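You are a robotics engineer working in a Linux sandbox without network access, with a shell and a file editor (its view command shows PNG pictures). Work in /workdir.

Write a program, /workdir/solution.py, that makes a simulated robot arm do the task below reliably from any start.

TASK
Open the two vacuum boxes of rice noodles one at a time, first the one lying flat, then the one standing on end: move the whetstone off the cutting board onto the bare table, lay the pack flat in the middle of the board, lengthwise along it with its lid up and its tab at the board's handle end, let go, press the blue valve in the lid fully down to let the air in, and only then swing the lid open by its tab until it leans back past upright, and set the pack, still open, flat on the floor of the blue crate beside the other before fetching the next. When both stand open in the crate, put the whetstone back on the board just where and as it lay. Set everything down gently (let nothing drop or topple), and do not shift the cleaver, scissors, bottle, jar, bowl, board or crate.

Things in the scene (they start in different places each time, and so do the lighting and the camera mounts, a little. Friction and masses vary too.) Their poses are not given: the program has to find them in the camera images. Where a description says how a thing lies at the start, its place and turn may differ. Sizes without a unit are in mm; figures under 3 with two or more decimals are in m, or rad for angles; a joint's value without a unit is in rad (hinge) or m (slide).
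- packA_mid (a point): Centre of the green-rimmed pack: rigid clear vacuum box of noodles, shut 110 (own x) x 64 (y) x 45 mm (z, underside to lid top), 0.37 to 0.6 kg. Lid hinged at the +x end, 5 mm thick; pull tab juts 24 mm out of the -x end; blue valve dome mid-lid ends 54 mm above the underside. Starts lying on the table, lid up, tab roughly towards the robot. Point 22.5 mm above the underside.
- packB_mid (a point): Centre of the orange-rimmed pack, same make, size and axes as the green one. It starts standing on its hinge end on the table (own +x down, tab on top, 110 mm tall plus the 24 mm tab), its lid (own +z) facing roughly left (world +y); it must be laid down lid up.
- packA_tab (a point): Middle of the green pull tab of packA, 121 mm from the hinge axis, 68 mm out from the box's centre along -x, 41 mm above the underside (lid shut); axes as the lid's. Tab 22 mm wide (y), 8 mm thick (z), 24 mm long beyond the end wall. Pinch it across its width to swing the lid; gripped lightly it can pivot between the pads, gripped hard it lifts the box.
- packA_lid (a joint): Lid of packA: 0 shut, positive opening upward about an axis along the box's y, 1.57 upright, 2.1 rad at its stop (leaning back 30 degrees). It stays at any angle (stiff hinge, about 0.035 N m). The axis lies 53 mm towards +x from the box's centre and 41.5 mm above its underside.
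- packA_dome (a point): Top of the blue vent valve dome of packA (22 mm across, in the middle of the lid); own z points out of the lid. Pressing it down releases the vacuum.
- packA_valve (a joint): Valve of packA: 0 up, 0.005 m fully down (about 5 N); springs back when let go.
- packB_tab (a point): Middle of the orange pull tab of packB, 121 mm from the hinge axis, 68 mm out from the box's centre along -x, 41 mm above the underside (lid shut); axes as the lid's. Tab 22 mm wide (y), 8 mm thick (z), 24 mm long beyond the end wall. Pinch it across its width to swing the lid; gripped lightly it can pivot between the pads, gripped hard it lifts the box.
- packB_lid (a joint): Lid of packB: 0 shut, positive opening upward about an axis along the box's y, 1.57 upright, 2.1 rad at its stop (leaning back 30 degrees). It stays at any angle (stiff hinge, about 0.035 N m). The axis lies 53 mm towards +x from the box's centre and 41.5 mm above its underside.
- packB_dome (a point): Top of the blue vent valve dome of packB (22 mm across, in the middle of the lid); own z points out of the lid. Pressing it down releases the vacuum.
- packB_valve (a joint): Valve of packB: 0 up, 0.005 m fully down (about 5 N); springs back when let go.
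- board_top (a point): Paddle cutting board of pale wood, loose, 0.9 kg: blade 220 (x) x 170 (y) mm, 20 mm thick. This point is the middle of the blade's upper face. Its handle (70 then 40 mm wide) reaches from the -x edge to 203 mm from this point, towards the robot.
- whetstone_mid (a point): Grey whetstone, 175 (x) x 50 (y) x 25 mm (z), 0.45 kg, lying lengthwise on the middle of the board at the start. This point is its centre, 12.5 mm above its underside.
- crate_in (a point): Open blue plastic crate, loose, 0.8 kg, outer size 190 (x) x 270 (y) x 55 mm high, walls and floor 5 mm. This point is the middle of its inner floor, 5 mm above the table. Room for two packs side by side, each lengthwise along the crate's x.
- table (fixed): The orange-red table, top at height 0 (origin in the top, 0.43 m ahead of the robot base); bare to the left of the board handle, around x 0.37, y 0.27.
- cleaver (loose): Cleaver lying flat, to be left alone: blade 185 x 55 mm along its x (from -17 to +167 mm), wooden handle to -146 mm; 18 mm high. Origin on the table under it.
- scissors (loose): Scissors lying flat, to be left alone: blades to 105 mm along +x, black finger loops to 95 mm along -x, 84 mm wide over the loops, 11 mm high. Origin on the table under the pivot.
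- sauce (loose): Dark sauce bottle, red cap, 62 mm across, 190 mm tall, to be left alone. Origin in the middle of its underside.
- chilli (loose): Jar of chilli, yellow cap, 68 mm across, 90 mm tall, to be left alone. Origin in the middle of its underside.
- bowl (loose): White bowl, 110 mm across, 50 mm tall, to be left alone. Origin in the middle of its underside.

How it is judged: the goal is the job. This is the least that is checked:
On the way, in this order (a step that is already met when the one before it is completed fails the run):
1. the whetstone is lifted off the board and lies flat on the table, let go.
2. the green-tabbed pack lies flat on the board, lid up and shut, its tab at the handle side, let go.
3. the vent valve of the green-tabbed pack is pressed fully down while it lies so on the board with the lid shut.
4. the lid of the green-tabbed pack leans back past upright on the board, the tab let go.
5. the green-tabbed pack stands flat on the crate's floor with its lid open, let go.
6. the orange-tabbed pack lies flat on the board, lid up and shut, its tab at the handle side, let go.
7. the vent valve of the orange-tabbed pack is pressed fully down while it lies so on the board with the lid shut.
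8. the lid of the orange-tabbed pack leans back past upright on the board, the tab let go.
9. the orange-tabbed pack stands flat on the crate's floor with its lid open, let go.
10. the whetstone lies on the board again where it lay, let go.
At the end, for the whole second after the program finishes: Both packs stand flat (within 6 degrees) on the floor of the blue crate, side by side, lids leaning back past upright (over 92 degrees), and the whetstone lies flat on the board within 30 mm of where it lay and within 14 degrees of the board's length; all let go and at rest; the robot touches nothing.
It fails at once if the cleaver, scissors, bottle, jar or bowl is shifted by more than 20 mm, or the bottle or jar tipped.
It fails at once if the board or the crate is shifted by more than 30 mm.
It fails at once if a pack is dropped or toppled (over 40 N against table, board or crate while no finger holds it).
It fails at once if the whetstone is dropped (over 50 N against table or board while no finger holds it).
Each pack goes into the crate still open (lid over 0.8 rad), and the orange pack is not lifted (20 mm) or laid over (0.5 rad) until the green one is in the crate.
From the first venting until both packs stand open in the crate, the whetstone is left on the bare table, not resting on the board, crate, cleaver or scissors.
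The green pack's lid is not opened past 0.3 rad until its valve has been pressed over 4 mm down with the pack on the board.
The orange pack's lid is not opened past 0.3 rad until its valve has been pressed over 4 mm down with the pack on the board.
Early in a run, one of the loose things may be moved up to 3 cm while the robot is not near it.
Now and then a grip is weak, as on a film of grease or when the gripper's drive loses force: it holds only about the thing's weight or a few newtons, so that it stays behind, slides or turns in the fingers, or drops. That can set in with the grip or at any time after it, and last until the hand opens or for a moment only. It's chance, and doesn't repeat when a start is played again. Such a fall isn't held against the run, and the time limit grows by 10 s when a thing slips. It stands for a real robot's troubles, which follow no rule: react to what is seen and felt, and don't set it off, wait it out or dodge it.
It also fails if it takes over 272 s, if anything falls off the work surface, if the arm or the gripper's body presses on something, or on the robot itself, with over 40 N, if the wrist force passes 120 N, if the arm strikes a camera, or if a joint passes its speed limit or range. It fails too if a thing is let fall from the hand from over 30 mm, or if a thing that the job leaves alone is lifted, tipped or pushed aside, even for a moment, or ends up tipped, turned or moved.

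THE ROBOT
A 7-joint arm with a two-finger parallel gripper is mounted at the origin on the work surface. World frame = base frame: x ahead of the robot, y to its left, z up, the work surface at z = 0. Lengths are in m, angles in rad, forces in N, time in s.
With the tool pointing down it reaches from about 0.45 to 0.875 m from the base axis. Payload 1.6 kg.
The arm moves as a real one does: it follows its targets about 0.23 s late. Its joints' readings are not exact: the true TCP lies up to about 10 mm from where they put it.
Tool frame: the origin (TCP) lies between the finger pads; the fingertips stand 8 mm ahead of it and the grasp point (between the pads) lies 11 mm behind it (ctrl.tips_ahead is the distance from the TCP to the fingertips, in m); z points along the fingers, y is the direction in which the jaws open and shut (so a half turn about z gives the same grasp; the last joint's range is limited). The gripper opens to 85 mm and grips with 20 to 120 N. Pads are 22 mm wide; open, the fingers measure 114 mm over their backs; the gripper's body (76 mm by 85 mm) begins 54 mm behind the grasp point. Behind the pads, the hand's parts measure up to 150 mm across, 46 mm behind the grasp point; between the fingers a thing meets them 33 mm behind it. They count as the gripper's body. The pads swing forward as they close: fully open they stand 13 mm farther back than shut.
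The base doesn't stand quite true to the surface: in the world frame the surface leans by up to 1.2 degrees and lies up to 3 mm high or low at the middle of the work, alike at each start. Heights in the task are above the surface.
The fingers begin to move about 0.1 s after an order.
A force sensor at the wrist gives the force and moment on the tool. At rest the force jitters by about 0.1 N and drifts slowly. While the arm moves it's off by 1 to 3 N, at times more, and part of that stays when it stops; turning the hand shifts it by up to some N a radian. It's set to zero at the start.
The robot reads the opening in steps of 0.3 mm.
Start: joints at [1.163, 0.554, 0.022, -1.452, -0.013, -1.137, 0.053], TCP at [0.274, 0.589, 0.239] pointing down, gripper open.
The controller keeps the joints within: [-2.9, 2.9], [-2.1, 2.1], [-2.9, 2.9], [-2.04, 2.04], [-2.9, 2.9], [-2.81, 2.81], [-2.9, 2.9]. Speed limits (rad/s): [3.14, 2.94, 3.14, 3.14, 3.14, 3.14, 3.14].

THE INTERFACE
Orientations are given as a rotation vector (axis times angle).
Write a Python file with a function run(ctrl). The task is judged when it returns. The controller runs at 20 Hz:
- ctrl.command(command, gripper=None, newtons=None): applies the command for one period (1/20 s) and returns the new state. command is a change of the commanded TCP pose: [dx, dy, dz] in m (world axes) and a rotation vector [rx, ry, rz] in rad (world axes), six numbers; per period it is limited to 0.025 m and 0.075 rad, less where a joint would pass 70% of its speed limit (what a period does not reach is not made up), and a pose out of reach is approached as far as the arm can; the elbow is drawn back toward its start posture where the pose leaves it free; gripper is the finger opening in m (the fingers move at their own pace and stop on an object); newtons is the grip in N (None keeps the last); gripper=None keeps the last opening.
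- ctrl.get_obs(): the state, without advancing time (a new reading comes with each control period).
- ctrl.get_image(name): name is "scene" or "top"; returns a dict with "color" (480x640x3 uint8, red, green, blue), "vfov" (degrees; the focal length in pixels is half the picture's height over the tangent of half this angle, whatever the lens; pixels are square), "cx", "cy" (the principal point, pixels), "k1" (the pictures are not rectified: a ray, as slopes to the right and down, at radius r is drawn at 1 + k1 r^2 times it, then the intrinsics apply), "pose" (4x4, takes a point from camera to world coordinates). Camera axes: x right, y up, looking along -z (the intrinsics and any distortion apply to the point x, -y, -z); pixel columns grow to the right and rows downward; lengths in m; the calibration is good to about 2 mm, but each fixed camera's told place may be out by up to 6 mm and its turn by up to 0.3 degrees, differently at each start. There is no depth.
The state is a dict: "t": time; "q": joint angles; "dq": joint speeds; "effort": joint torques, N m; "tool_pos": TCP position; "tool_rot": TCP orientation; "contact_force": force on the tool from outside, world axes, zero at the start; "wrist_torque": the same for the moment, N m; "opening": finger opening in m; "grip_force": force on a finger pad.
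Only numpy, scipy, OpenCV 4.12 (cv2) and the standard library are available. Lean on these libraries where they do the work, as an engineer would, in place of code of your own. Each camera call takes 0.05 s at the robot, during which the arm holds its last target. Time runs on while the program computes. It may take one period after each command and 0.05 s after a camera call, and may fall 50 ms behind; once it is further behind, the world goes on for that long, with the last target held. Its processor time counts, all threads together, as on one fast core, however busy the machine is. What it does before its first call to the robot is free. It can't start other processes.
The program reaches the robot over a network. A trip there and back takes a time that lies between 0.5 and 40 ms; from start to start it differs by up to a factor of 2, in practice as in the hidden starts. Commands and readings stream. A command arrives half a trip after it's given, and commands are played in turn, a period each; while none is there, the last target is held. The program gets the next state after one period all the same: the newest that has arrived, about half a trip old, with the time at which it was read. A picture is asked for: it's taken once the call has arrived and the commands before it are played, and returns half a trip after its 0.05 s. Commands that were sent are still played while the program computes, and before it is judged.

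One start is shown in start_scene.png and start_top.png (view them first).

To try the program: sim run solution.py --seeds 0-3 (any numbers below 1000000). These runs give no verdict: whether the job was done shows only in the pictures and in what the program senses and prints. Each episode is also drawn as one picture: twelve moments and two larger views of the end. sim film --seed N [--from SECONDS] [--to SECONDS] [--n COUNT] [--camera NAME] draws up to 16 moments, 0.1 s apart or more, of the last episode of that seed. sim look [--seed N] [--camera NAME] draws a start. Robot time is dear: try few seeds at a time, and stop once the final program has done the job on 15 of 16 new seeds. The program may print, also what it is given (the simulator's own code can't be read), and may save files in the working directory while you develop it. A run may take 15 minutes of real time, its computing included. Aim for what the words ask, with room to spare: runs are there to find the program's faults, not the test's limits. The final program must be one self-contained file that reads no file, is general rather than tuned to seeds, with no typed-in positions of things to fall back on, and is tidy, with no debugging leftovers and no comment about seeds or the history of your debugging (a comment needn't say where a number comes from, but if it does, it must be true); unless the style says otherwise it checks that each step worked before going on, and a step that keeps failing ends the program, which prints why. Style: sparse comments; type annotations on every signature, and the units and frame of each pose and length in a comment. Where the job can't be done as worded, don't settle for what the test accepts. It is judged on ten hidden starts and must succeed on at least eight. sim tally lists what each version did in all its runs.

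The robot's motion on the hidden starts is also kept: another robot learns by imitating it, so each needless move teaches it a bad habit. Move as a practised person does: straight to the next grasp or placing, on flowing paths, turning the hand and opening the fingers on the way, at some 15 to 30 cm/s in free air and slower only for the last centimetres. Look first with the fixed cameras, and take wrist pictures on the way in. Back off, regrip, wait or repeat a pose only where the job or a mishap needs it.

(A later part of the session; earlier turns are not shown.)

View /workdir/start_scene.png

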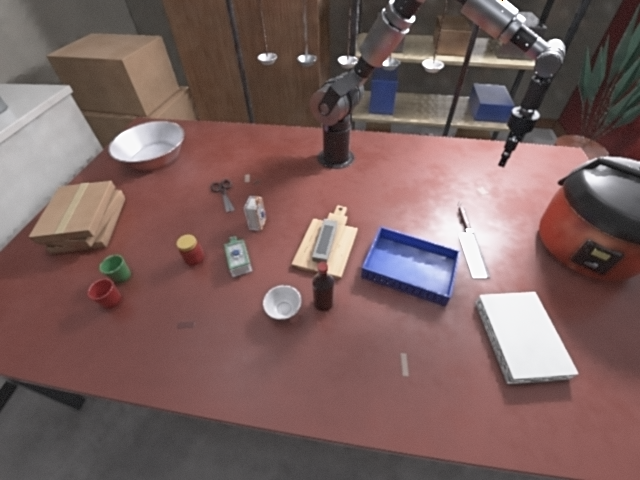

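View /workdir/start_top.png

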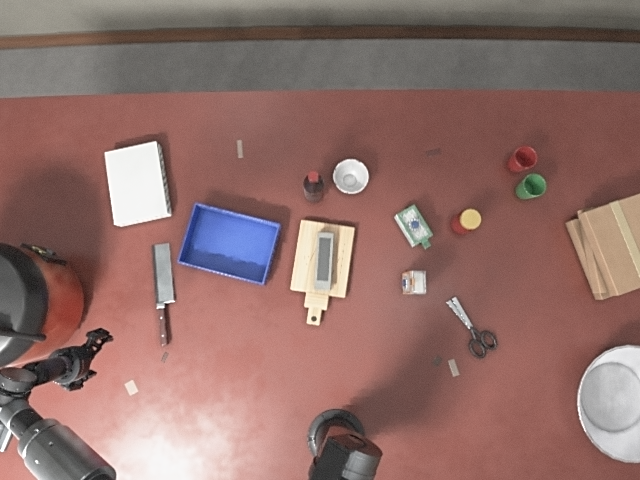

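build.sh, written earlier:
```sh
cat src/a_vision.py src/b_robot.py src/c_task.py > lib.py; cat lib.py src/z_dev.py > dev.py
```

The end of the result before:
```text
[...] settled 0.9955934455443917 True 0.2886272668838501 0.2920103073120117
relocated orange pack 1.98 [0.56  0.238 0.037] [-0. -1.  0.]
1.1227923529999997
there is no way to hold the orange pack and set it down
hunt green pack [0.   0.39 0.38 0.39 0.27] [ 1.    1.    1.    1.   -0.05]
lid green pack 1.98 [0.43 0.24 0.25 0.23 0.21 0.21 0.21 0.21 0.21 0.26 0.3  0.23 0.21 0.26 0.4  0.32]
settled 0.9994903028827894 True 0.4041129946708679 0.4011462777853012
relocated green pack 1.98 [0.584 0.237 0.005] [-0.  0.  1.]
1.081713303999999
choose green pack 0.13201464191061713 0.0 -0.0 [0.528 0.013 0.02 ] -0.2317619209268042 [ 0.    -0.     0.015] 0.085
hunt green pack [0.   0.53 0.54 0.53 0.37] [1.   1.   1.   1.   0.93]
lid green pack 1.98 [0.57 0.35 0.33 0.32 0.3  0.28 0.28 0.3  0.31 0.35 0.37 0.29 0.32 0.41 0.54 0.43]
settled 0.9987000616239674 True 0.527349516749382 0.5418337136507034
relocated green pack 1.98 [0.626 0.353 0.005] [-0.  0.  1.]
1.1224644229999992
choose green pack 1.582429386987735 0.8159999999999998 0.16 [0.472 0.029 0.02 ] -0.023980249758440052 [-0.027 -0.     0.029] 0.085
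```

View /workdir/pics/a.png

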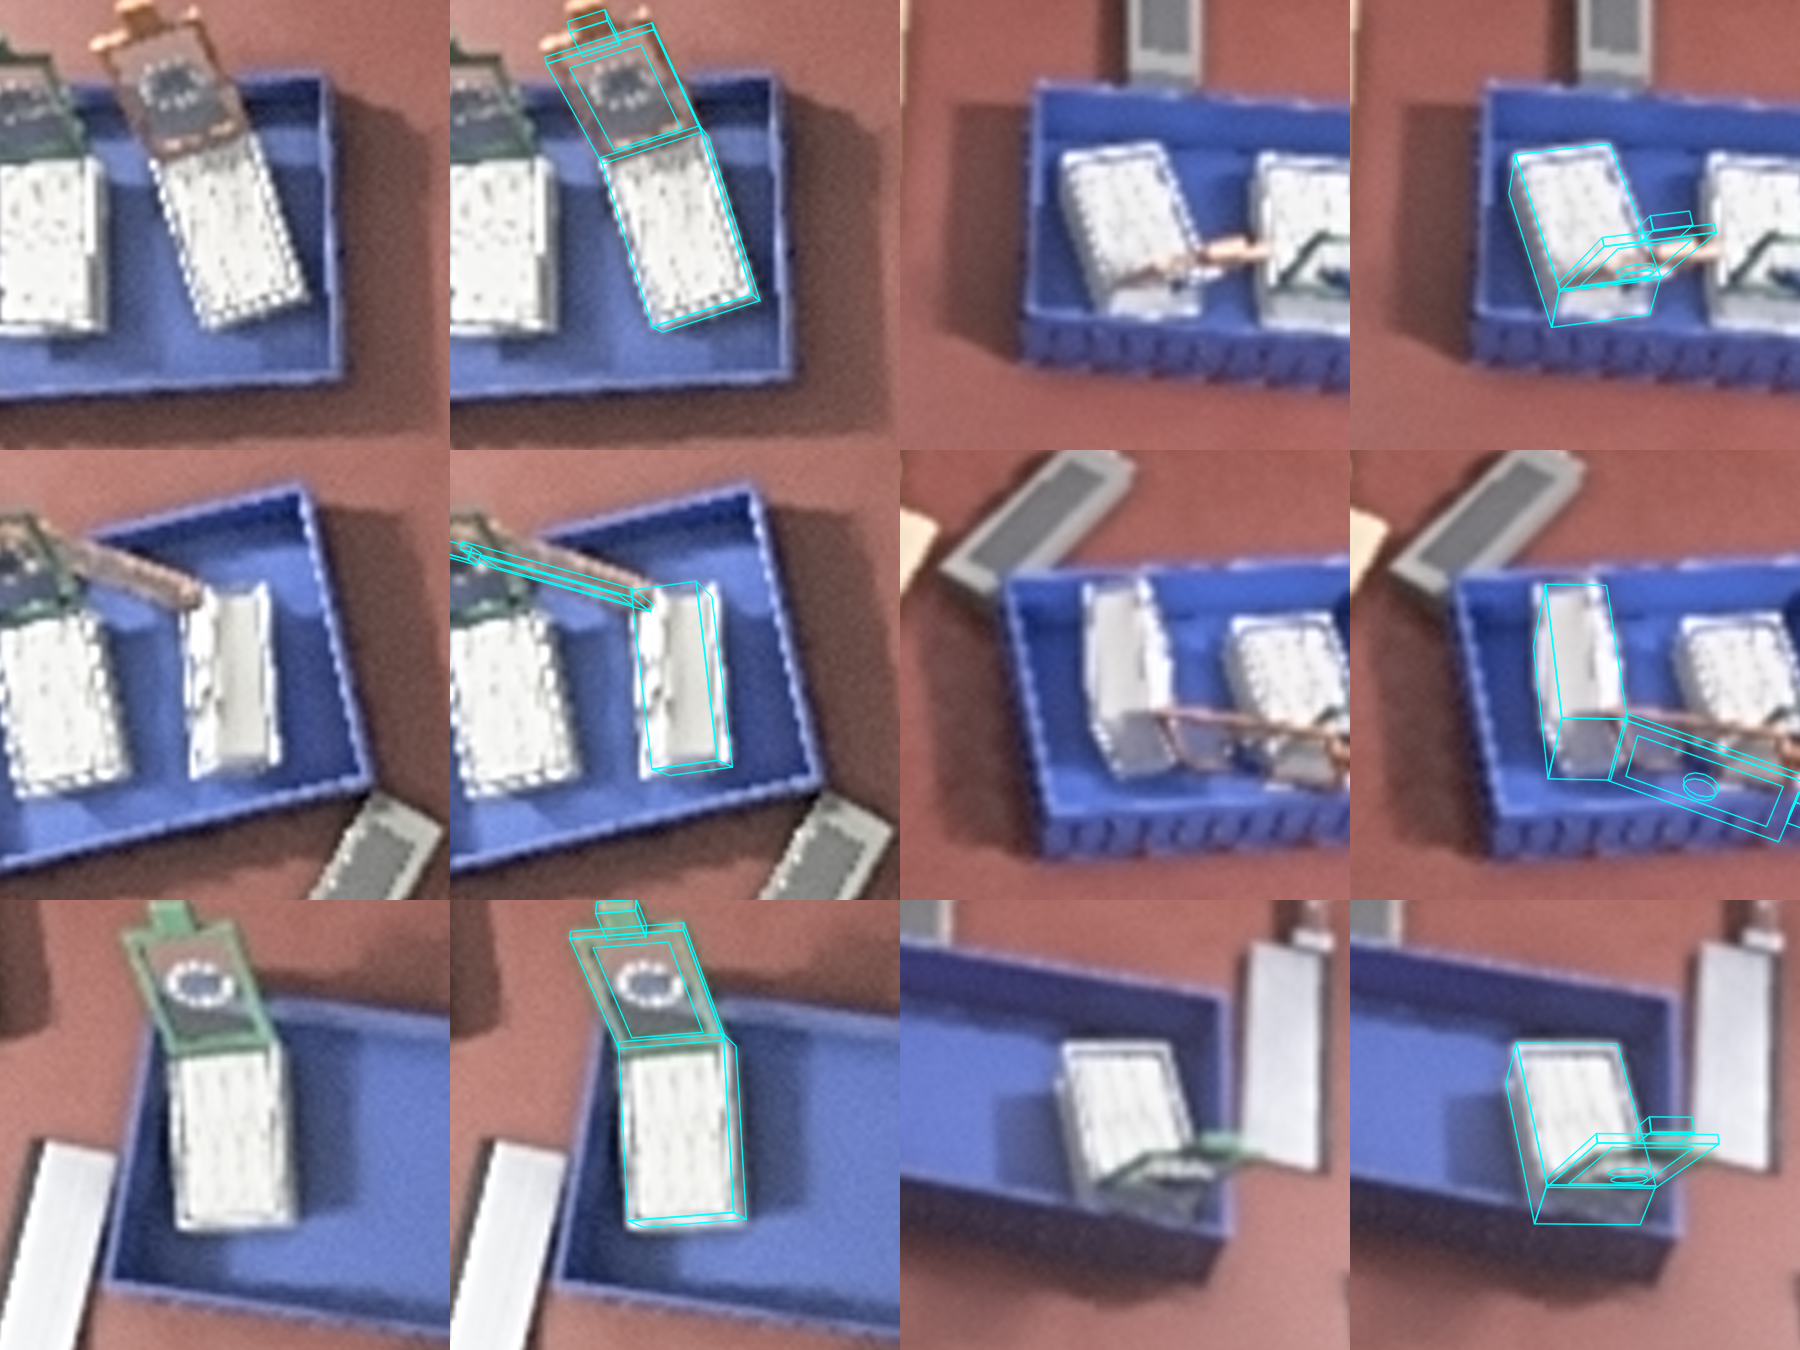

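```bash
cd /workdir && cat build.sh && sh build.sh && wc src/*.py && cat src/a_vision.py
```

```bash
cd /workdir && cat src/b_robot.py
```

```bash
cd /workdir && head -c 28000 src/c_task.py
```

```bash
cd /workdir && tail -c +28001 src/c_task.py; sim tally
```

```text
cat src/a_vision.py src/b_robot.py src/c_task.py > lib.py; cat lib.py src/z_dev.py > dev.py
cat lib.py src/y_inject.py src/z_dev.py > inj.py
  464  2715 21848 src/a_vision.py
  372  2135 17168 src/b_robot.py
  684  4187 36961 src/c_task.py
   23   148  1139 src/y_inject.py
   26   138  1181 src/z_dev.py
 1569  9323 78297 total
"""Vent and open two vacuum packs on the cutting board, and stand them in the crate.

Lengths are in m, angles in rad, forces in N, times in s. A pose is a 4x4 matrix that takes a thing's
own frame to the table frame: the world frame turned and lifted so that the table top is z = 0.
"""
from __future__ import annotations

from dataclasses import dataclass, field, replace
from functools import lru_cache
from itertools import product
from typing import Any, Callable, Iterable, Sequence

import cv2
import numpy as np
from scipy.optimize import least_squares
from scipy.spatial.transform import Rotation

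cv2.setNumThreads(1)
Array = np.ndarray
Vector = Sequence[float] | Array
Colour = tuple[int, int, int]
X, Y, Z = np.eye(3)


class Failure(Exception):
    """A step cannot be done; the message says why."""


# ---------------------------------------------------------------- geometry

def shift(offset: Vector) -> Array:
    pose = np.eye(4)
    pose[:3, 3] = offset
    return pose


def turn(rotvec: Vector) -> Array:
    pose = np.eye(4)
    pose[:3, :3] = cv2.Rodrigues(np.asarray(rotvec, float))[0]
    return pose


def apply(pose: Array, points: Vector) -> Array:
    return np.asarray(points) @ pose[:3, :3].T + pose[:3, 3]


def twist(start: Array, end: Array) -> Array:
    """Shift (m) and rotation vector (rad) from one pose to another, in table axes."""
    rotvec = Rotation.from_matrix(end[:3, :3] @ start[:3, :3].T).as_rotvec()
    return np.r_[end[:3, 3] - start[:3, 3], rotvec]


def moved(pose: Array, step: Array) -> Array:
    """The pose after a twist: turned about its own origin, then shifted."""
    result = turn(step[3:]) @ pose
    result[:3, 3] = pose[:3, 3] + step[:3]
    return result


def heading(pose: Array) -> float:
    return float(np.arctan2(pose[1, 0], pose[0, 0]))


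inv = np.linalg.inv
# Table frame to world frame: the base's fixed lean, triangulated with both cameras over many starts.
TABLE = shift([0.6, 0, -0.0015]) @ turn([0.0075, -0.005, 0]) @ shift([-0.6, 0, 0])

# ---------------------------------------------------------------- models (own frames, m)

WHITE, GREY, SLATE, BLACK = (205, 203, 201), (185, 182, 180), (130, 130, 130), (45, 42, 44)
BLUE, DOME, WOOD, YELLOW = (100, 125, 205), (100, 115, 160), (226, 196, 160), (225, 212, 145)
CAP, CHILLI, SAUCE = (210, 115, 113), (160, 72, 70), (78, 63, 62)
GREEN = (150, 174, 157), (120, 165, 135)  # rim, tab
ORANGE = (210, 172, 145), (210, 162, 120)


class Shape:
    """Flat convex faces, painted in the order added. The faces of a patch share one colour."""

    def __init__(self) -> None:
        self.points = np.empty((0, 3))
        self.normals = np.empty((0, 3))
        self.faces: list[slice] = []
        self.patches: list[int] = []
        self.colours: list[Colour] = []

    def face(self, corners: Array, normal: Vector, colour: Colour | None) -> None:
        """A colour of None continues the last patch."""
        if colour is not None:
            self.colours.append(colour)
        self.faces.append(slice(len(self.points), len(self.points) + len(corners)))
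        self.points = np.vstack([self.points, corners])
        self.normals = np.vstack([self.normals, normal])
        self.patches.append(len(self.colours) - 1)

    def decal(self, outline: Array, z: float, colour: Colour | None, pose: Array = np.eye(4),
              facing: int = 1) -> None:
        self.face(apply(pose, np.c_[outline, np.full(len(outline), z)]), facing * pose[:3, 2], colour)

    def prism(self, outline: Array, low: float, high: float, colour: Colour | None,
              pose: Array = np.eye(4), inward: bool = False) -> None:
        """An anticlockwise xy outline raised from low to high; inward gives its inner walls only."""
        for i, (a, b) in enumerate(zip(outline, np.roll(outline, -1, axis=0))):
            normal = np.array([b[1] - a[1], a[0] - b[0], 0.0]) * (-1 if inward else 1)
            corners = [[*a, low], [*b, low], [*b, high], [*a, high]]
            own_patch = i == 0 or len(outline) == 4
            self.face(apply(pose, corners), pose[:3, :3] @ normal, colour if own_patch else None)
        if not inward:
            self.decal(outline, low, colour, pose, -1)
            self.decal(outline, high, colour, pose)


def oblong(length: float, width: float, x: float = 0.0, y: float = 0.0) -> Array:
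    return np.array([[-1, -1], [1, -1], [1, 1], [-1, 1]]) * [length / 2, width / 2] + [x, y]


def disc(diameter: float, corners: int = 12) -> Array:
    angles = np.arange(corners) * 2 * np.pi / corners
    return diameter / 2 * np.c_[np.cos(angles), np.sin(angles)]


HINGE = np.array([0.053, 0.0, 0.0415])  # pack frame: origin in the middle of the underside


def lid_frame(angle: float) -> Array:
    """Takes points of the shut lid to their place at this lid angle, in the pack frame."""
    return shift(HINGE) @ turn(angle * Y) @ shift(-HINGE)


@lru_cache
def pack_shape(trim: tuple[Colour, Colour], angle: float = 0.0) -> Shape:
    shape, lid, (rim, tab) = Shape(), lid_frame(angle), trim
    shape.prism(oblong(0.110, 0.064), 0.0, 0.040, WHITE)
    shape.prism(oblong(0.110, 0.064), 0.040, 0.045, rim, lid)
    shape.decal(oblong(0.090, 0.043), 0.045, WHITE, lid)
    if angle > 0:
        shape.decal(oblong(0.090, 0.043), 0.040, WHITE, lid, -1)
    shape.decal(disc(0.022), 0.048, DOME, lid)
    shape.decal(disc(0.020), 0.052, None, lid)
    shape.prism(oblong(0.024, 0.022, -0.067), 0.037, 0.045, tab, lid)
    return shape


def stone_shape() -> Shape:
    shape = Shape()
    shape.prism(oblong(0.175, 0.050), 0.0, 0.025, GREY)
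    shape.decal(oblong(0.130, 0.033, 0.005), 0.025, SLATE)
    return shape


def board_shape() -> Shape:
    """Origin on the table under the middle of the blade."""
    shape = Shape()
    outlines = oblong(0.220, 0.170), oblong(0.045, 0.070, -0.1325), oblong(0.048, 0.040, -0.179)
    for i, outline in enumerate(outlines):
        shape.prism(outline, 0.0, 0.020, None if i else WOOD)
    for i, outline in enumerate(outlines):
        shape.decal(outline, 0.020, None if i else WOOD)
    return shape


@lru_cache
def box_shape(length: float, width: float, height: float) -> Shape:
    shape = Shape()
    shape.prism(oblong(length, width), -height / 2, height / 2, BLUE)
    return shape


def crate_shape() -> Shape:
    shape = Shape()
    shape.decal(oblong(0.180, 0.260), 0.005, BLUE)
    shape.prism(oblong(0.180, 0.260), 0.005, 0.055, BLUE, inward=True)
    for side in (-1, 1):
        shape.prism(oblong(0.005, 0.270, x=side * 0.0925), 0.054, 0.055, BLUE)
        shape.prism(oblong(0.190, 0.005, y=side * 0.1325), 0.054, 0.055, BLUE)
    outer = Shape()
    outer.prism(oblong(0.190, 0.270), 0.0, 0.055, BLUE)
    for face, normal in zip(outer.faces[:4], outer.normals):
        shape.face(outer.points[face], normal, BLUE)
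    return shape


def round_shape(*tiers: tuple[float, float, float, Colour]) -> Shape:
    """A stack of cylinders, each given as diameter, bottom, top and colour."""
    shape = Shape()
    for diameter, low, high, colour in tiers:
        shape.prism(disc(diameter, 16), low, high, colour)
    return shape


def knuckle(opening: float) -> Array:
    """Tool-frame y and z of the joint that carries a finger, at this opening."""
    reach = opening / 2 - 0.0057
    return np.array([0.0132 + reach, -0.0937 + np.sqrt(0.0575 ** 2 - reach ** 2)])


def tips_ahead(opening: float) -> float:
    """How far the fingertips stand ahead of the TCP at this opening."""
    return float(knuckle(opening)[1] + 0.0445)


def hand_bars(opening: float) -> list[tuple[Array, Array, float, float]]:
    """One finger's linkage: the tool-frame (y, z) ends, thickness and breadth (x) of each bar."""
    joint = knuckle(opening)
    swing = np.arcsin(0.037 / 0.0575) - np.arcsin((joint[0] - 0.0132) / 0.0575) - 0.119
    driver = np.array([0.0306, -0.0997])
    crank = driver + 0.0317 * np.array([np.cos(swing), np.sin(swing)])
    heel = joint + [0.018, -0.0065]
    pad = np.array([opening / 2 + 0.004, joint[1] + 0.0445])
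    return [(np.array([0.0132, -0.0937]), joint, 0.012, 0.039), (driver, crank, 0.012, 0.020),
            (crank - [0, 0.005], heel + [0, 0.005], 0.011, 0.030), (heel, joint, 0.012, 0.027),
            (joint, joint + [0.001, 0.022], 0.012, 0.018), (pad - [0, 0.0375], pad, 0.008, 0.022)]


@lru_cache
def hand_shape(opening: float) -> Shape:
    shape = Shape()
    shape.prism(disc(0.076), -0.165, -0.112, BLACK)
    shape.colours = [BLACK]
    shape.patches = [0] * len(shape.faces)
    shape.prism(oblong(0.060, 0.076), -0.112, -0.090, None)
    shape.prism(oblong(0.050, 0.040), -0.090, -0.080, None)
    for side, (a, b, thickness, breadth) in product((-1, 1), hand_bars(opening)):
        along = (b - a) * [side, 1]
        frame = shift([0, side * a[0], a[1]]) @ turn(-np.arctan2(*along) * X)
        shape.prism(oblong(breadth, thickness), 0.0, float(np.hypot(*along)), None, frame)
    return shape


# ---------------------------------------------------------------- vision

PIXEL_NOISE = 0.5  # feature units, generous because neighbouring pixels err alike
FINE = 4  # samples per pixel edge when painting


@dataclass
class View:
    """A picture, its camera, and the pixels in which the arm may hide things."""
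    image: Array
    pose: Array
    focal: float
    centre: Array
    k1: float
    blur: float  # px
    hidden: Array = field(default_factory=lambda: np.zeros((480, 640), np.uint8))

    def project(self, points: Array) -> Array:
        local = (points - self.pose[:3, 3]) @ self.pose[:3, :3]
        slope = local[..., :2] * [-1, 1] / local[..., 2:]
        radius2 = np.minimum((slope ** 2).sum(-1, keepdims=True), 3.0)
        return self.centre + self.focal * slope * (1 + self.k1 * radius2)

    def uncovered(self, points: Array) -> float:
        """The share of these table-frame points that is not hidden."""
        columns, rows = np.clip(self.project(points), 0, [639, 479]).astype(int).T
        return 1 - float(self.hidden[rows, columns].mean())

    def masking(self, things: Iterable[Placed], grow: int = 2) -> View:
        """This view with the given things hidden too."""
        hidden = self.hidden.copy()
        for shape, pose in things:
            window = Window(self, shape, pose, grow + 2)
            hidden[window.area] |= window.cover(shape, pose, grow)
        return replace(self, hidden=hidden)

    def ground(self, pixels: Array, z: float) -> Array:
        """Where the rays of these pixels meet the level z."""
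        matrix = np.array([[self.focal, 0, self.centre[0]], [0, self.focal, self.centre[1]], [0, 0, 1]])
        slope = cv2.undistortPoints(np.reshape(pixels, (-1, 1, 2)).astype(float), matrix,
                                    np.array([self.k1, 0, 0, 0]))[:, 0]
        rays = np.c_[slope * [1, -1], -np.ones(len(slope))] @ self.pose[:3, :3].T
        return self.pose[:3, 3] + rays * (z - self.pose[2, 3]) / rays[:, 2:]


def features(rgb: Array, lightness: float = 0.25) -> Array:
    """Two colour ratios that shadows hardly change, and a weighted log brightness."""
    mixed = cv2.transform(rgb.astype(np.float32),
                          np.array([[1, -1, 0, 0], [0, -1, 1, 0], [1 / 3, 1 / 3, 1 / 3, 20]]))
    level = np.maximum(mixed[..., 2], 5)
    return np.dstack([mixed[..., 0] / level, mixed[..., 1] / level, lightness * np.log(level)])


class Window:
    """The part of a view around a thing, in which its model is painted and compared."""

    def __init__(self, view: View, shape: Shape, pose: Array, margin: int) -> None:
        pixels = view.project(apply(pose, shape.points))
        self.low = np.clip(pixels.min(0) - margin, 0, [630, 470]).astype(int)
        high = np.clip(pixels.max(0) + margin, self.low + 8, [640, 480]).astype(int)
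        self.area = np.s_[self.low[1]:high[1], self.low[0]:high[0]]
        self.size = tuple(int(n) for n in high - self.low)
        self.view, self.shape = view, shape
        self.image = view.image[self.area].astype(np.float32)
        self.visible = view.hidden[self.area] == 0

    def paint(self, shape: Shape, pose: Array, canvas: Array, inks: Sequence) -> Array:
        points = apply(pose, shape.points)
        pixels = (((self.view.project(points) - self.low + 0.5) * FINE - 0.5) * 16).astype(np.int32)
        sight = self.view.pose[:3, 3] - points[[face.start for face in shape.faces]]
        for i in np.flatnonzero((shape.normals @ pose[:3, :3].T * sight).sum(1) > 0):
            cv2.fillConvexPoly(canvas, pixels[shape.faces[i]], inks[shape.patches[i]], cv2.LINE_8, 4)
        return canvas

    def soften(self, canvas: Array, blur: float) -> Array:
        small = cv2.resize(canvas, self.size, interpolation=cv2.INTER_AREA).astype(np.float32)
        return cv2.GaussianBlur(small, (0, 0), blur)

    def labels(self, shape: Shape, pose: Array) -> Array:
        blank = np.zeros((self.size[1] * FINE, self.size[0] * FINE), np.uint8)
        return self.paint(shape, pose, blank, range(1, len(shape.colours) + 1))

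    def cover(self, shape: Shape, pose: Array, grow: int) -> Array:
        mask = cv2.resize(255 * (self.labels(shape, pose) > 0).astype(np.uint8), self.size,
                          interpolation=cv2.INTER_AREA)
        return cv2.dilate(mask, cv2.getStructuringElement(cv2.MORPH_ELLIPSE, (2 * grow + 1,) * 2)) > 0

    def learn(self, pose: Array, grow: int) -> None:
        """Estimate what lies behind the thing, and the colour of each of its patches."""
        self.band = self.cover(self.shape, pose, grow)
        known = (~self.band & self.visible).astype(np.float32)[..., None]
        stack = np.dstack([self.image * known, known])
        spread = cv2.GaussianBlur(stack, (0, 0), 0.8 * grow) + 1e-3 * (stack.mean((0, 1)) + 1e-6)
        behind = spread[..., :3] / spread[..., 3:]
        self.backdrop = cv2.resize(behind.astype(np.uint8), None, fx=FINE, fy=FINE,
                                   interpolation=cv2.INTER_NEAREST)
        labels = self.labels(self.shape, pose)
        shown = np.flatnonzero(cv2.calcHist([labels], [0], None, [256], [0, 256])[1:])
        colours = np.array(self.shape.colours, float)
        if len(shown):
            share = np.dstack([self.soften(cv2.compare(labels, int(k) + 1, cv2.CMP_EQ), self.view.blur)
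                               for k in shown])[self.band & self.visible] / 255
            own = self.image[self.band & self.visible]
            own = own - (1 - share.sum(1, keepdims=True)) * behind[self.band & self.visible]
            trust = 2.0 if grow <= 2 else 10.0
            colours[shown] = np.linalg.solve(share.T @ share + trust * np.eye(len(shown)),
                                             share.T @ own + trust * colours[shown])
        self.inks = np.clip(colours, 0, 255).tolist()

    def predict(self, pose: Array, blur: float) -> Array:
        canvas = self.paint(self.shape, pose, self.backdrop.copy(), self.inks)
        return self.soften(canvas, float(np.hypot(blur, self.view.blur)))


Placed = tuple[Shape, Array]
FREE = np.eye(6)  # the ways a fit may move: one unit twist a row
SLIDE, PLANAR = FREE[:2], FREE[[0, 1, 5]]


@dataclass
class Fit:
    pose: Array
    misfit: float  # mean robust residual, 0 to 1
    information: Array  # inverse covariance along the fitted axes


def refine(views: Sequence[View], shape: Shape, pose: Array, axes: Array = PLANAR,
           stages: Sequence[int] = (5, 4, 3, 2, 2), lightness: float = 0.25) -> Fit:
    """Robust Gauss-Newton fit of the painted model to the pictures. Stages are search bands in px."""
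    windows = [Window(view, shape, pose, 2 * max(stages) + 4) for view in views]
    size = np.linalg.norm(np.ptp(shape.points, axis=0))
    units = np.where(np.abs(axes[:, 3:]).sum(1) > 0, 0.004 / size, 0.0015)
    probes = axes * units[:, None]
    misfit, normal = 1.0, np.eye(len(axes))
    for grow in stages:
        blur = 0.5 * (grow - 2) + 0.3
        normal, gradient, losses = 1e-2 * np.eye(len(axes)), np.zeros(len(axes)), []
        for window in windows:
            window.learn(pose, grow)
            used = window.band & window.visible
            centre, *around = (features(window.predict(p, blur), lightness)[used] for p in
                               [pose] + [moved(pose, sign * probe) for probe in probes for sign in (1, -1)])
            error = features(cv2.GaussianBlur(window.image, (0, 0), blur), lightness)[used] - centre
            weight = 1 / (1 + (error ** 2).sum(1) / (0.03 * grow + 0.2 * lightness) ** 2)
            slopes = np.array([(a - b).ravel() / 2 for a, b in zip(around[::2], around[1::2])])
            weighted = slopes * np.repeat(weight, 3)
            normal += weighted @ slopes.T
            gradient += weighted @ error.ravel()
            losses.append(1 - weight)
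        pose = moved(pose, np.clip(1.3 * np.linalg.solve(normal, gradient), -5, 5) @ probes)
        misfit = float(np.concatenate(losses + [[1.0]]).mean())
    return Fit(pose, misfit, normal / np.outer(units, units) / PIXEL_NOISE ** 2)


def likeness(picture: Array, colour: Vector) -> Array:
    """Per pixel of a feature picture: 1 where it has this colour, falling to 0."""
    distance2 = cv2.transform((picture - features(np.reshape(colour, (1, 1, 3)))) ** 2, np.ones((1, 3)))
    return np.exp(-distance2 / 0.15 ** 2)


def search(view: View, shape: Shape, poses: Sequence[Array], radius: float) -> list[tuple[float, Array]]:
    """Slide trial poses, all at one place, up to radius over the picture. Returns (score, pose)."""
    size = np.linalg.norm(np.ptp(shape.points, axis=0))
    scale = view.focal / np.linalg.norm(view.pose[:3, 3] - poses[0][:3, 3])
    reach = int(radius * scale) + 1
    ground = Window(view, shape, poses[0], reach + int(0.6 * size * scale) + 5)
    picture = features(ground.image)
    palette = list(dict.fromkeys(shape.colours))
    alike = [likeness(picture, colour) for colour in palette]
    in_view = ground.image[::3, ::3][ground.visible[::3, ::3]]
    if not len(in_view):
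        return []
    backdrop = likeness(picture, np.median(in_view, axis=0))
    evidence = np.dstack([-0.7 * np.max(alike, axis=0)] + [a - backdrop for a in alike])
    evidence *= ground.visible[..., None]
    channel = np.zeros(256, np.uint8)
    channel[1:len(shape.colours) + 1] = [palette.index(colour) + 1 for colour in shape.colours]
    found = []
    for pose in poses:
        stamp = Window(view, shape, pose, 4)
        labels = cv2.LUT(stamp.labels(shape, pose)[FINE // 2::FINE, FINE // 2::FINE], channel)
        fringe = (cv2.dilate(labels, np.ones((7, 7))) > 0) & (cv2.dilate(labels, np.ones((3, 3))) == 0)
        model = np.dstack([fringe] + [labels == k + 1 for k in range(len(palette))]).astype(np.float32)
        model /= model.sum((0, 1)) + 12
        low = np.maximum(stamp.low - ground.low - reach, 0)
        high = stamp.low - ground.low + stamp.size + reach
        region = evidence[low[1]:high[1], low[0]:high[0]]
        if region.shape[0] < model.shape[0] or region.shape[1] < model.shape[1]:
            continue
        _, peak, _, corner = cv2.minMaxLoc(cv2.matchTemplate(region, model, cv2.TM_CCORR))
        middle = apply(pose, shape.points.mean(0))
        pixel = view.project(middle) + corner + low + ground.low - stamp.low
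        found.append((peak / len(palette), shift(view.ground(pixel, middle[2])[0] - middle) @ pose))
    return found


def colour_spots(view: View, colour: Colour, size: float, z: float, count: int,
                 known: Iterable[Placed] = ()) -> Array:
    """Table-frame xy, at the level z, of the likeliest spots of this colour and radius within reach."""
    step = int(np.clip(size / 0.008, 1, 4))
    response = likeness(features(cv2.resize(view.image, None, fx=1 / step, fy=1 / step,
                                            interpolation=cv2.INTER_AREA)), colour)
    taken = view.masking(known, 3).hidden
    response[cv2.resize(taken, response.shape[::-1], interpolation=cv2.INTER_NEAREST) > 0] = 0
    sigma = 0.7 * size * view.focal / view.pose[2, 3] / step
    response = cv2.GaussianBlur(response, (0, 0), sigma) - cv2.GaussianBlur(response, (0, 0), 2 * sigma)
    rows, columns = np.nonzero((response == cv2.dilate(response, np.ones((9, 9)))) & (response > 0.01))
    if not len(rows):
        return np.empty((0, 2))
    order = np.argsort(-response[rows, columns])
    spots = view.ground(step * (np.c_[columns, rows][order] + 0.5) - 0.5, z)[:, :2]
    return spots[(spots[:, 0] > 0.25) & (np.hypot(*spots.T) < 1.0) & (np.abs(spots[:, 1]) < 0.55)][:count]


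def score(views: Sequence[View], shape: Shape, pose: Array, radius: float = 0.004) -> float:
    """How well the model's colours match about this pose, summed over the views: 0 for no match."""
    return sum(value for view in views for value, _ in search(view, shape, [pose], radius))


def locate(views: Sequence[View], shape: Shape, spots: Array, attitudes: Sequence[Array],
           radius: float) -> Array | None:
    """Try each attitude (a pose about the origin) near each spot; the best pose as seen from the top."""
    trials = [entry for spot in spots for entry in
              search(views[0], shape, [shift([*spot, 0]) @ attitude for attitude in attitudes], radius)]
    trials = [(value + score(views[1:], shape, pose, 0.015), pose)
              for value, pose in sorted(trials, key=lambda entry: -entry[0])[:4]]
    value, best = max(trials, key=lambda entry: entry[0], default=(0.0, np.eye(4)))
    if value <= 0.05:
        return None
    return refine(views[:1], shape, best, PLANAR if len(attitudes) > 1 else SLIDE, (4, 3, 2)).pose


def headings(count: int, span: float = 2 * np.pi) -> list[Array]:
    """Turns about z, spread evenly over the span."""
    return [turn(angle * Z) for angle in ((np.arange(count) + 0.5) / count - 0.5) * span]
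```

```text


# ---------------------------------------------------------------- things and clearances

@dataclass
class Solid:
    """A box, or an upright cylinder, for clearance checks: pose of its centre and half sizes (m)."""
    pose: Array
    half: Array
    round: bool = False

    def distance(self, points: Array) -> Array:
        local = np.abs((points - self.pose[:3, 3]) @ self.pose[:3, :3])
        if self.round:
            local[..., 0] = np.hypot(local[..., 0], local[..., 1])
            local[..., 1] = 0
        beyond = local - self.half
        return np.linalg.norm(np.maximum(beyond, 0), axis=-1) + np.minimum(beyond.max(-1), 0)

    def edges(self) -> Array:
        counts = np.ceil(self.half / 0.015).astype(int) + 1
        grid = np.indices(counts).reshape(3, -1).T * 2 / (counts - 1) - 1
        return apply(self.pose, grid[(np.abs(grid) == 1).sum(1) >= 2] * self.half)


def block(size: Vector, x: float = 0.0, y: float = 0.0, z: float = 0.0, round: bool = False) -> Solid:
    """A solid of this size whose underside is centred on x, y, z."""
    return Solid(shift([x, y, z + size[2] / 2]), np.array(size) / 2, round)


def carried(solids: Iterable[Solid], pose: Array) -> list[Solid]:
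    return [Solid(pose @ solid.pose, solid.half, solid.round) for solid in solids]


@dataclass(eq=False)
class Thing:
    name: str
    shape: Shape
    parts: list[Solid]  # own frame
    pose: Array = field(default_factory=lambda: np.eye(4))  # origin on its underside

    @property
    def placed(self) -> Placed:
        return self.shape, self.pose

    @property
    def middle(self) -> Array:
        return apply(self.pose, self.parts[0].pose[:3, 3])

    @property
    def solids(self) -> list[Solid]:
        return carried(self.parts, self.pose)

    def outline_at(self, pose: Array) -> Array:
        return apply(pose, np.vstack([part.edges() for part in self.parts]))


class Pack(Thing):
    def __init__(self, name: str, trim: tuple[Colour, Colour]) -> None:
        super().__init__(name, Shape(), [])
        self.trim = trim
        self.vented = self.opened = False  # on the board
        self.set_lid(0.0)

    def set_lid(self, angle: float) -> None:
        self.lid, self.shape = angle, pack_shape(self.trim, angle)
        lid = [block([0.110, 0.064, 0.005], z=0.040), block([0.024, 0.022, 0.008], x=-0.067, z=0.037),
               block([0.022, 0.022, 0.009], z=0.045)]
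        self.parts = [block([0.110, 0.064, 0.045])] + carried(lid, lid_frame(angle))


OPEN, GRIP, BUMP = 0.085, 35.0, 15.0  # m, N, N
WRIST = np.array([0, 0, -0.3006])  # tool frame
SHOULDER = np.array([0, 0, 0.281])
UPPER_ARM, FOREARM = 0.5116, 0.4172
FOLDED, STRETCHED = 0.493, 0.88  # shoulder-to-wrist distances that keep the elbow off its limits


@lru_cache
def hand_balls(opening: float) -> Array:
    """Tool-frame balls (x, y, z, radius) that outline the fingers, hand and wrist."""
    balls = [[0, 0, z, 0.042] for z in (-0.115, -0.145, -0.175)]
    balls += [[0, 0, -0.21, 0.035], [0, 0, -0.25, 0.035], [*WRIST, 0.045]]
    for a, b, thickness, breadth in hand_bars(opening):
        radius = thickness / 2
        inset = (b - a) / np.linalg.norm(b - a) * radius
        for (y, z), side, edge in product((b - inset, (a + b) / 2), (-1, 1), (-1, 1)):
            balls.append([edge * (breadth / 2 - radius), side * y, z, radius])
    return np.array(balls)


def forearms(poses: Array) -> tuple[Array, Array]:
    """For each tool pose, with the elbow up: shoulder-to-wrist distance and the forearm's direction."""
    wrist = poses[:, :3, :3] @ WRIST + poses[:, :3, 3] - SHOULDER
    span = np.linalg.norm(wrist, axis=1)
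    outward = wrist / span[:, None]
    downward = outward * outward[:, 2:] - Z
    downward /= np.linalg.norm(downward, axis=1, keepdims=True)
    dip = np.arccos(np.clip((span ** 2 + FOREARM ** 2 - UPPER_ARM ** 2) / (2 * span * FOREARM), -1, 1))
    return span, np.cos(dip)[:, None] * outward + np.sin(dip)[:, None] * downward


def overreach(poses: Array) -> Array:
    """How far each tool pose lies outside the arm's comfortable range.

    Wrist angles near a limit or a singularity count at 0.15 m a radian.
    """
    span, forearm = forearms(poses)
    local = np.einsum("nij,ni->nj", poses[:, :3, :3], forearm)
    bend, roll = np.arccos(np.clip(local[:, 2], -1, 1)), np.arctan2(local[:, 1], local[:, 0])
    excess = [FOLDED - span, span - STRETCHED, 0.15 * (np.abs(roll) - 2.88), 0.15 * (0.3 - bend)]
    return np.maximum(0, np.max(excess, axis=0))


def swept(poses: Array, balls: Array) -> Array:
    """Table-frame balls at each tool pose: the given tool-frame ones, the wrist's motor and the forearm."""
    forearm = forearms(poses)[1]
    motor = np.cross(forearm, poses[:, :3, 2])
    motor /= np.linalg.norm(motor, axis=1, keepdims=True) + 1e-9
    elbow_side = (poses[:, :3, :3] @ WRIST + poses[:, :3, 3] + 0.046 * motor)[:, None]
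    arm = elbow_side + np.stack([0 * motor, 0.04 * motor, -0.1 * forearm, -0.2 * forearm], axis=1)
    centres = np.hstack([balls[..., :3] @ poses[:, :3, :3].transpose(0, 2, 1) + poses[:, None, :3, 3], arm])
    radii = np.broadcast_to(balls[..., 3], (len(poses), balls.shape[-2]))
    return np.dstack([centres, np.c_[radii, np.full((len(poses), 4), 0.055)]])


def dots(points: Array) -> Array:
    """Points as balls of no size."""
    return np.concatenate([points, np.zeros((*points.shape[:-1], 1))], axis=-1)


def gaps(balls: Array, solids: Sequence[Solid]) -> Array:
    """Least distance from each solid (rows) to each set of swept balls (columns)."""
    least = [(solid.distance(balls[..., :3]) - balls[..., 3]).min(1) for solid in solids]
    return np.reshape(least, (len(solids), len(balls)))


def grasp_pose(x: float, z: float, tilt: float, width: float, depth: float = 0.019) -> Array:
    """Tool pose in a thing's frame for a grip across its y, the wrist leaning by tilt towards its +x.

    The point (x, 0, z) lies between the pads, depth behind the fingertips.
    """
    return shift([x, 0, z]) @ turn(tilt * Y) @ turn(np.pi * X) @ shift((depth - tips_ahead(width)) * Z)


# ---------------------------------------------------------------- paths

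PERIOD = 0.05
SPEED, ACCELERATION, TURN_RATE = 0.30, 1.0, 1.15  # peak m/s, m/s^2, rad/s
MARGIN = 0.02


def ease(share: Array) -> Array:
    share = np.clip(share, 0, 1)
    return share * share * (3 - 2 * share)


def duration(distance: float, angle: float = 0.0, speed: float = SPEED) -> float:
    return max(1.5 * distance / speed, np.sqrt(6 * distance / ACCELERATION), 1.5 * angle / TURN_RATE,
               np.sqrt(1.2 * angle), PERIOD)


def stroke(start: Array, goal: Array, leave: Array = 0 * Z, arrive: Array = 0 * Z, bow: float = 0.0,
           landing: float = SPEED) -> Array:
    """Tool poses, one a period: out along leave, across, and in from goal + arrive, all blended.

    Bow bends the crossing away from the robot's base; landing is the peak speed on the way in.
    """
    step = twist(start, goal)
    across = step[:3] + arrive - leave
    t_out, t_in = duration(np.linalg.norm(leave)), duration(np.linalg.norm(arrive), speed=landing)
    t_across = duration(np.hypot(np.linalg.norm(across), 2.5 * bow), np.linalg.norm(step[3:]))
    across_at = 0.45 * t_out
    in_at = max(across_at + t_across - min(0.55 * t_in, 0.45), t_out)
    t = np.arange(1, np.ceil((in_at + t_in) / PERIOD) + 1)[:, None] * PERIOD
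    crossed = ease((t - across_at) / t_across)
    sideways = np.cross(across, Z) / max(np.hypot(*across[:2]), 1e-6)
    sideways *= np.sign(sideways @ start[:3, 3])
    poses = np.tile(start, (len(t), 1, 1))
    poses[:, :3, 3] += (ease(t / t_out) * leave + crossed * across - ease((t - in_at) / t_in) * arrive
                        + 4 * crossed * (1 - crossed) * bow * sideways)
    poses[:, :3, :3] = Rotation.from_rotvec(crossed * step[3:]).as_matrix() @ start[:3, :3]
    return poses


def route(start: Array, goal: Array, leave: Array, arrive: Array, balls: Array, solids: Sequence[Solid],
          landing: float = SPEED) -> Array:
    """The lowest, straightest stroke that keeps within reach and clear of the solids."""
    ends = np.array([start, goal])
    line = stroke(start, goal, leave, arrive)[::3]
    solids = [solid for solid, gap in zip(solids, gaps(swept(line, balls), solids).min(1)) if gap < 0.12]
    end_gaps = gaps(swept(ends, balls), solids) - 0.002
    slack = overreach(ends).max() + 0.012
    rises = (0.0, 0.02, 0.04, 0.07, 0.11, 0.16)
    options = sorted(product(rises, rises, (0.0, 0.03, -0.03, 0.06, -0.06, -0.1)),
                     key=lambda o: max(o[:2]) + 0.3 * (o[0] + o[1]) + 0.8 * abs(o[2]))
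    best, least = options[0], np.inf
    for out, into, bow in options:
        ways = leave + out * Z, arrive + into * Z
        poses = stroke(start, goal, *ways, bow)[::2]
        astray = np.array([np.linalg.norm(np.cross(poses[:, :3, 3] - end[:3, 3], way), axis=1)
                           / max(np.linalg.norm(way), 1e-6) for end, way in zip(ends, ways)])
        shortfall, sweep = max(overreach(poses).max() - slack, 0.0), swept(poses, balls)
        for i in range(len(solids)):
            if shortfall >= least:
                break
            wanted = np.minimum(MARGIN, (end_gaps[i, :, None] + 0.25 * astray).min(0))
            shortfall = max(shortfall, (wanted - gaps(sweep, solids[i:i + 1])).max())
        if shortfall < least:
            best, least = (out, into, bow), shortfall
        if least <= 0:
            break
    note('route', best, least)
    if least > 0.012:
        raise Failure("there is no clear way for the hand")
    return stroke(start, goal, leave + best[0] * Z, arrive + best[1] * Z, best[2], landing)


# ---------------------------------------------------------------- the robot

class Mishap(Exception):
    """Something slipped, bumped or missed; the step can be tried again after a look."""


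class Robot:
    """The arm, hand and cameras, in the table frame."""

    def __init__(self, ctrl: Any) -> None:
        self.ctrl = ctrl
        self.state = ctrl.get_obs()
        # The true TCP less its reading is an affine function of x and y, learnt by a Kalman filter.
        # Its height starts with the slope that was felt in setting things down at different places.
        self.bias_terms = np.r_[np.zeros(7), 0.018, 0.009]
        self.doubt = np.diag(np.r_[0.005, 0.01, 0.01, 0.005, 0.01, 0.01, 0.0025, 0.003, 0.003] ** 2)
        self.order = self.reading  # the commanded tool pose, without the bias
        self.jaws, self.newtons = OPEN, GRIP
        self.camera_fix = {"top": np.zeros(6), "scene": np.zeros(6)}  # twists
        self.forces = [self.force]

    @staticmethod
    def bias_basis(position: Array) -> Array:
        return np.kron(np.eye(3), [1, position[0] - 0.5, position[1]])

    def bias(self, position: Array) -> Array:
        return self.bias_basis(position) @ self.bias_terms

    @property
    def reading(self) -> Array:
        return inv(TABLE) @ shift(self.state["tool_pos"]) @ turn(self.state["tool_rot"])

    @property
    def pose(self) -> Array:
        reading = self.reading
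        return shift(self.bias(reading[:3, 3])) @ reading

    @property
    def target(self) -> Array:
        return shift(self.bias(self.order[:3, 3])) @ self.order

    @property
    def force(self) -> Array:
        return np.asarray(self.state["contact_force"])

    @property
    def opening(self) -> float:
        return float(self.state["opening"])

    def usual_force(self) -> Array:
        return np.median(self.forces[-15:], axis=0)

    def step(self, target: Array | None = None) -> None:
        """One control period towards a tool pose."""
        change = np.zeros(6) if target is None else twist(self.target, target)
        change /= max(1.0, np.linalg.norm(change[:3]) / 0.024, np.linalg.norm(change[3:]) / 0.07)
        self.order = moved(self.order, change)
        world = (change.reshape(2, 3) @ TABLE[:3, :3].T).ravel()
        self.state = self.ctrl.command(world, self.jaws, self.newtons)
        self.forces.append(self.force)

    def wait(self, seconds: float) -> None:
        for _ in range(round(seconds / PERIOD)):
            self.step()

    def halt(self, rise: float = 0.0) -> None:
        """Stop where the hand is now, taking back the lead that the target has on it."""
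        here = shift(rise * Z) @ self.pose
        self.step(here)
        while np.abs(twist(self.target, here)).max() > 0.001:
            self.step(here)

    def settle(self, within: float) -> None:
        """Wait for the hand to catch up, and make up for any motion that the controller dropped."""
        goal = self.target
        for count in range(1, 60):
            error = twist(self.pose, goal)
            if np.linalg.norm(error[:3]) < within and np.linalg.norm(error[3:]) < 8 * within:
                return
            if np.linalg.norm(self.force) > BUMP:
                self.halt()
                raise Mishap("the hand bumped into something")
            if count % 18 == 0:
                self.order = self.reading
                for pose in stroke(self.target, goal):
                    self.step(pose)
            self.step()
        raise Mishap("the arm did not get there")

    def move_fingers(self, jaws: float) -> None:
        """Order an opening and wait until the fingers reach it or stop; give way if they close onto something."""
        self.jaws, history = jaws, []
        while len(history) < 30:
            push = np.linalg.norm(self.force)
            pressed = push > 2 * BUMP and jaws < self.opening
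            self.step(shift(0.002 * self.force / push) @ self.target if pressed else None)
            history.append(self.opening)
            if abs(self.opening - jaws) < 0.002 or len(history) > 4 and np.ptp(history[-3:]) < 0.0005:
                return

    def correct(self, offset: Array, information: Array, noise: float) -> None:
        """Fuse a measured offset of the true TCP from its believed place; noise adds to its spread."""
        basis = self.bias_basis(self.order[:3, 3])
        information = np.linalg.solve(np.eye(3) + information * noise ** 2, information)
        self.doubt = inv(inv(self.doubt) + basis.T @ information @ basis)
        self.bias_terms += self.doubt @ basis.T @ information @ offset

    def arm_capsules(self) -> list[tuple[Array, Array, float]]:
        """Ends and radius of each arm link above the hand."""
        q = self.state["q"]
        shoulder = shift(SHOULDER) @ turn(q[0] * Z) @ shift(0.0826 * Y)
        elbow = shoulder @ turn(q[1] * Y) @ shift(UPPER_ARM * Z) @ turn(q[2] * Z)
        forearm = elbow @ shift(-0.0644 * Y) @ turn(-q[3] * Y)
        wrist = forearm @ shift(FOREARM * Z) @ turn(q[4] * Z)
        return [(SHOULDER * 0.1, SHOULDER, 0.07), (shoulder[:3, 3], elbow[:3, 3], 0.055),
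                (apply(elbow, -0.05 * Y), apply(elbow, 0.05 * Y), 0.08),
                (forearm[:3, 3], wrist[:3, 3], 0.047), (apply(wrist, -0.04 * Y), apply(wrist, 0.035 * Y), 0.048),
                (apply(self.pose, WRIST), apply(self.pose, -0.19 * Z), 0.036)]

    def look(self, names: Sequence[str] = ("top", "scene")) -> list[View]:
        views = []
        for name in names:
            shot = self.ctrl.get_image(name)
            self.state = self.ctrl.get_obs()
            view = View(np.asarray(shot["color"]), moved(inv(TABLE) @ shot["pose"], self.camera_fix[name]),
                        240 / np.tan(np.radians(shot["vfov"] / 2)), np.array([shot["cx"], shot["cy"]]) - 0.5,
                        shot["k1"], 0.5 if name == "top" else 0.9)
            for a, b, radius in self.arm_capsules():
                points = np.linspace(a, b, 16)
                depths = (view.pose[:3, 3] - points) @ view.pose[:3, 2]
                for pixel, depth in zip(view.project(points).astype(int).tolist(), depths):
                    cv2.circle(view.hidden, pixel, int(radius * view.focal / max(depth, 0.1)) + 3, 1, -1)
            views.append(view)
        return views

    def register(self, views: Sequence[View], sightings: Sequence[tuple[Array, Array]]) -> None:
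        """Nudge both cameras until they agree on points of known height, each as seen by top and scene."""
        points = np.array(sightings).transpose(1, 0, 2)
        pixels = [view.project(seen) for view, seen in zip(views, points)]
        told = [view.pose for view in views]
        spread = np.repeat([0.003, 0.0025], 3)

        def residuals(unknowns: Array) -> Array:
            common = np.c_[unknowns[12:].reshape(-1, 2), points[0, :, 2]]
            errors = [unknowns[:12]]
            for view, pose, fix, seen in zip(views, told, unknowns[:12].reshape(2, 6), pixels):
                view.pose = moved(pose, fix * spread)
                errors.append((view.project(common) - seen).ravel() / 0.35)
            return np.concatenate(errors)

        guess = np.r_[np.zeros(12), points.mean(0)[:, :2].ravel()]
        solution = least_squares(residuals, guess, loss="soft_l1", x_scale="jac", ftol=1e-3).x
        residuals(solution)
        self.camera_fix = dict(zip(("top", "scene"), solution[:12].reshape(2, 6) * spread))
```

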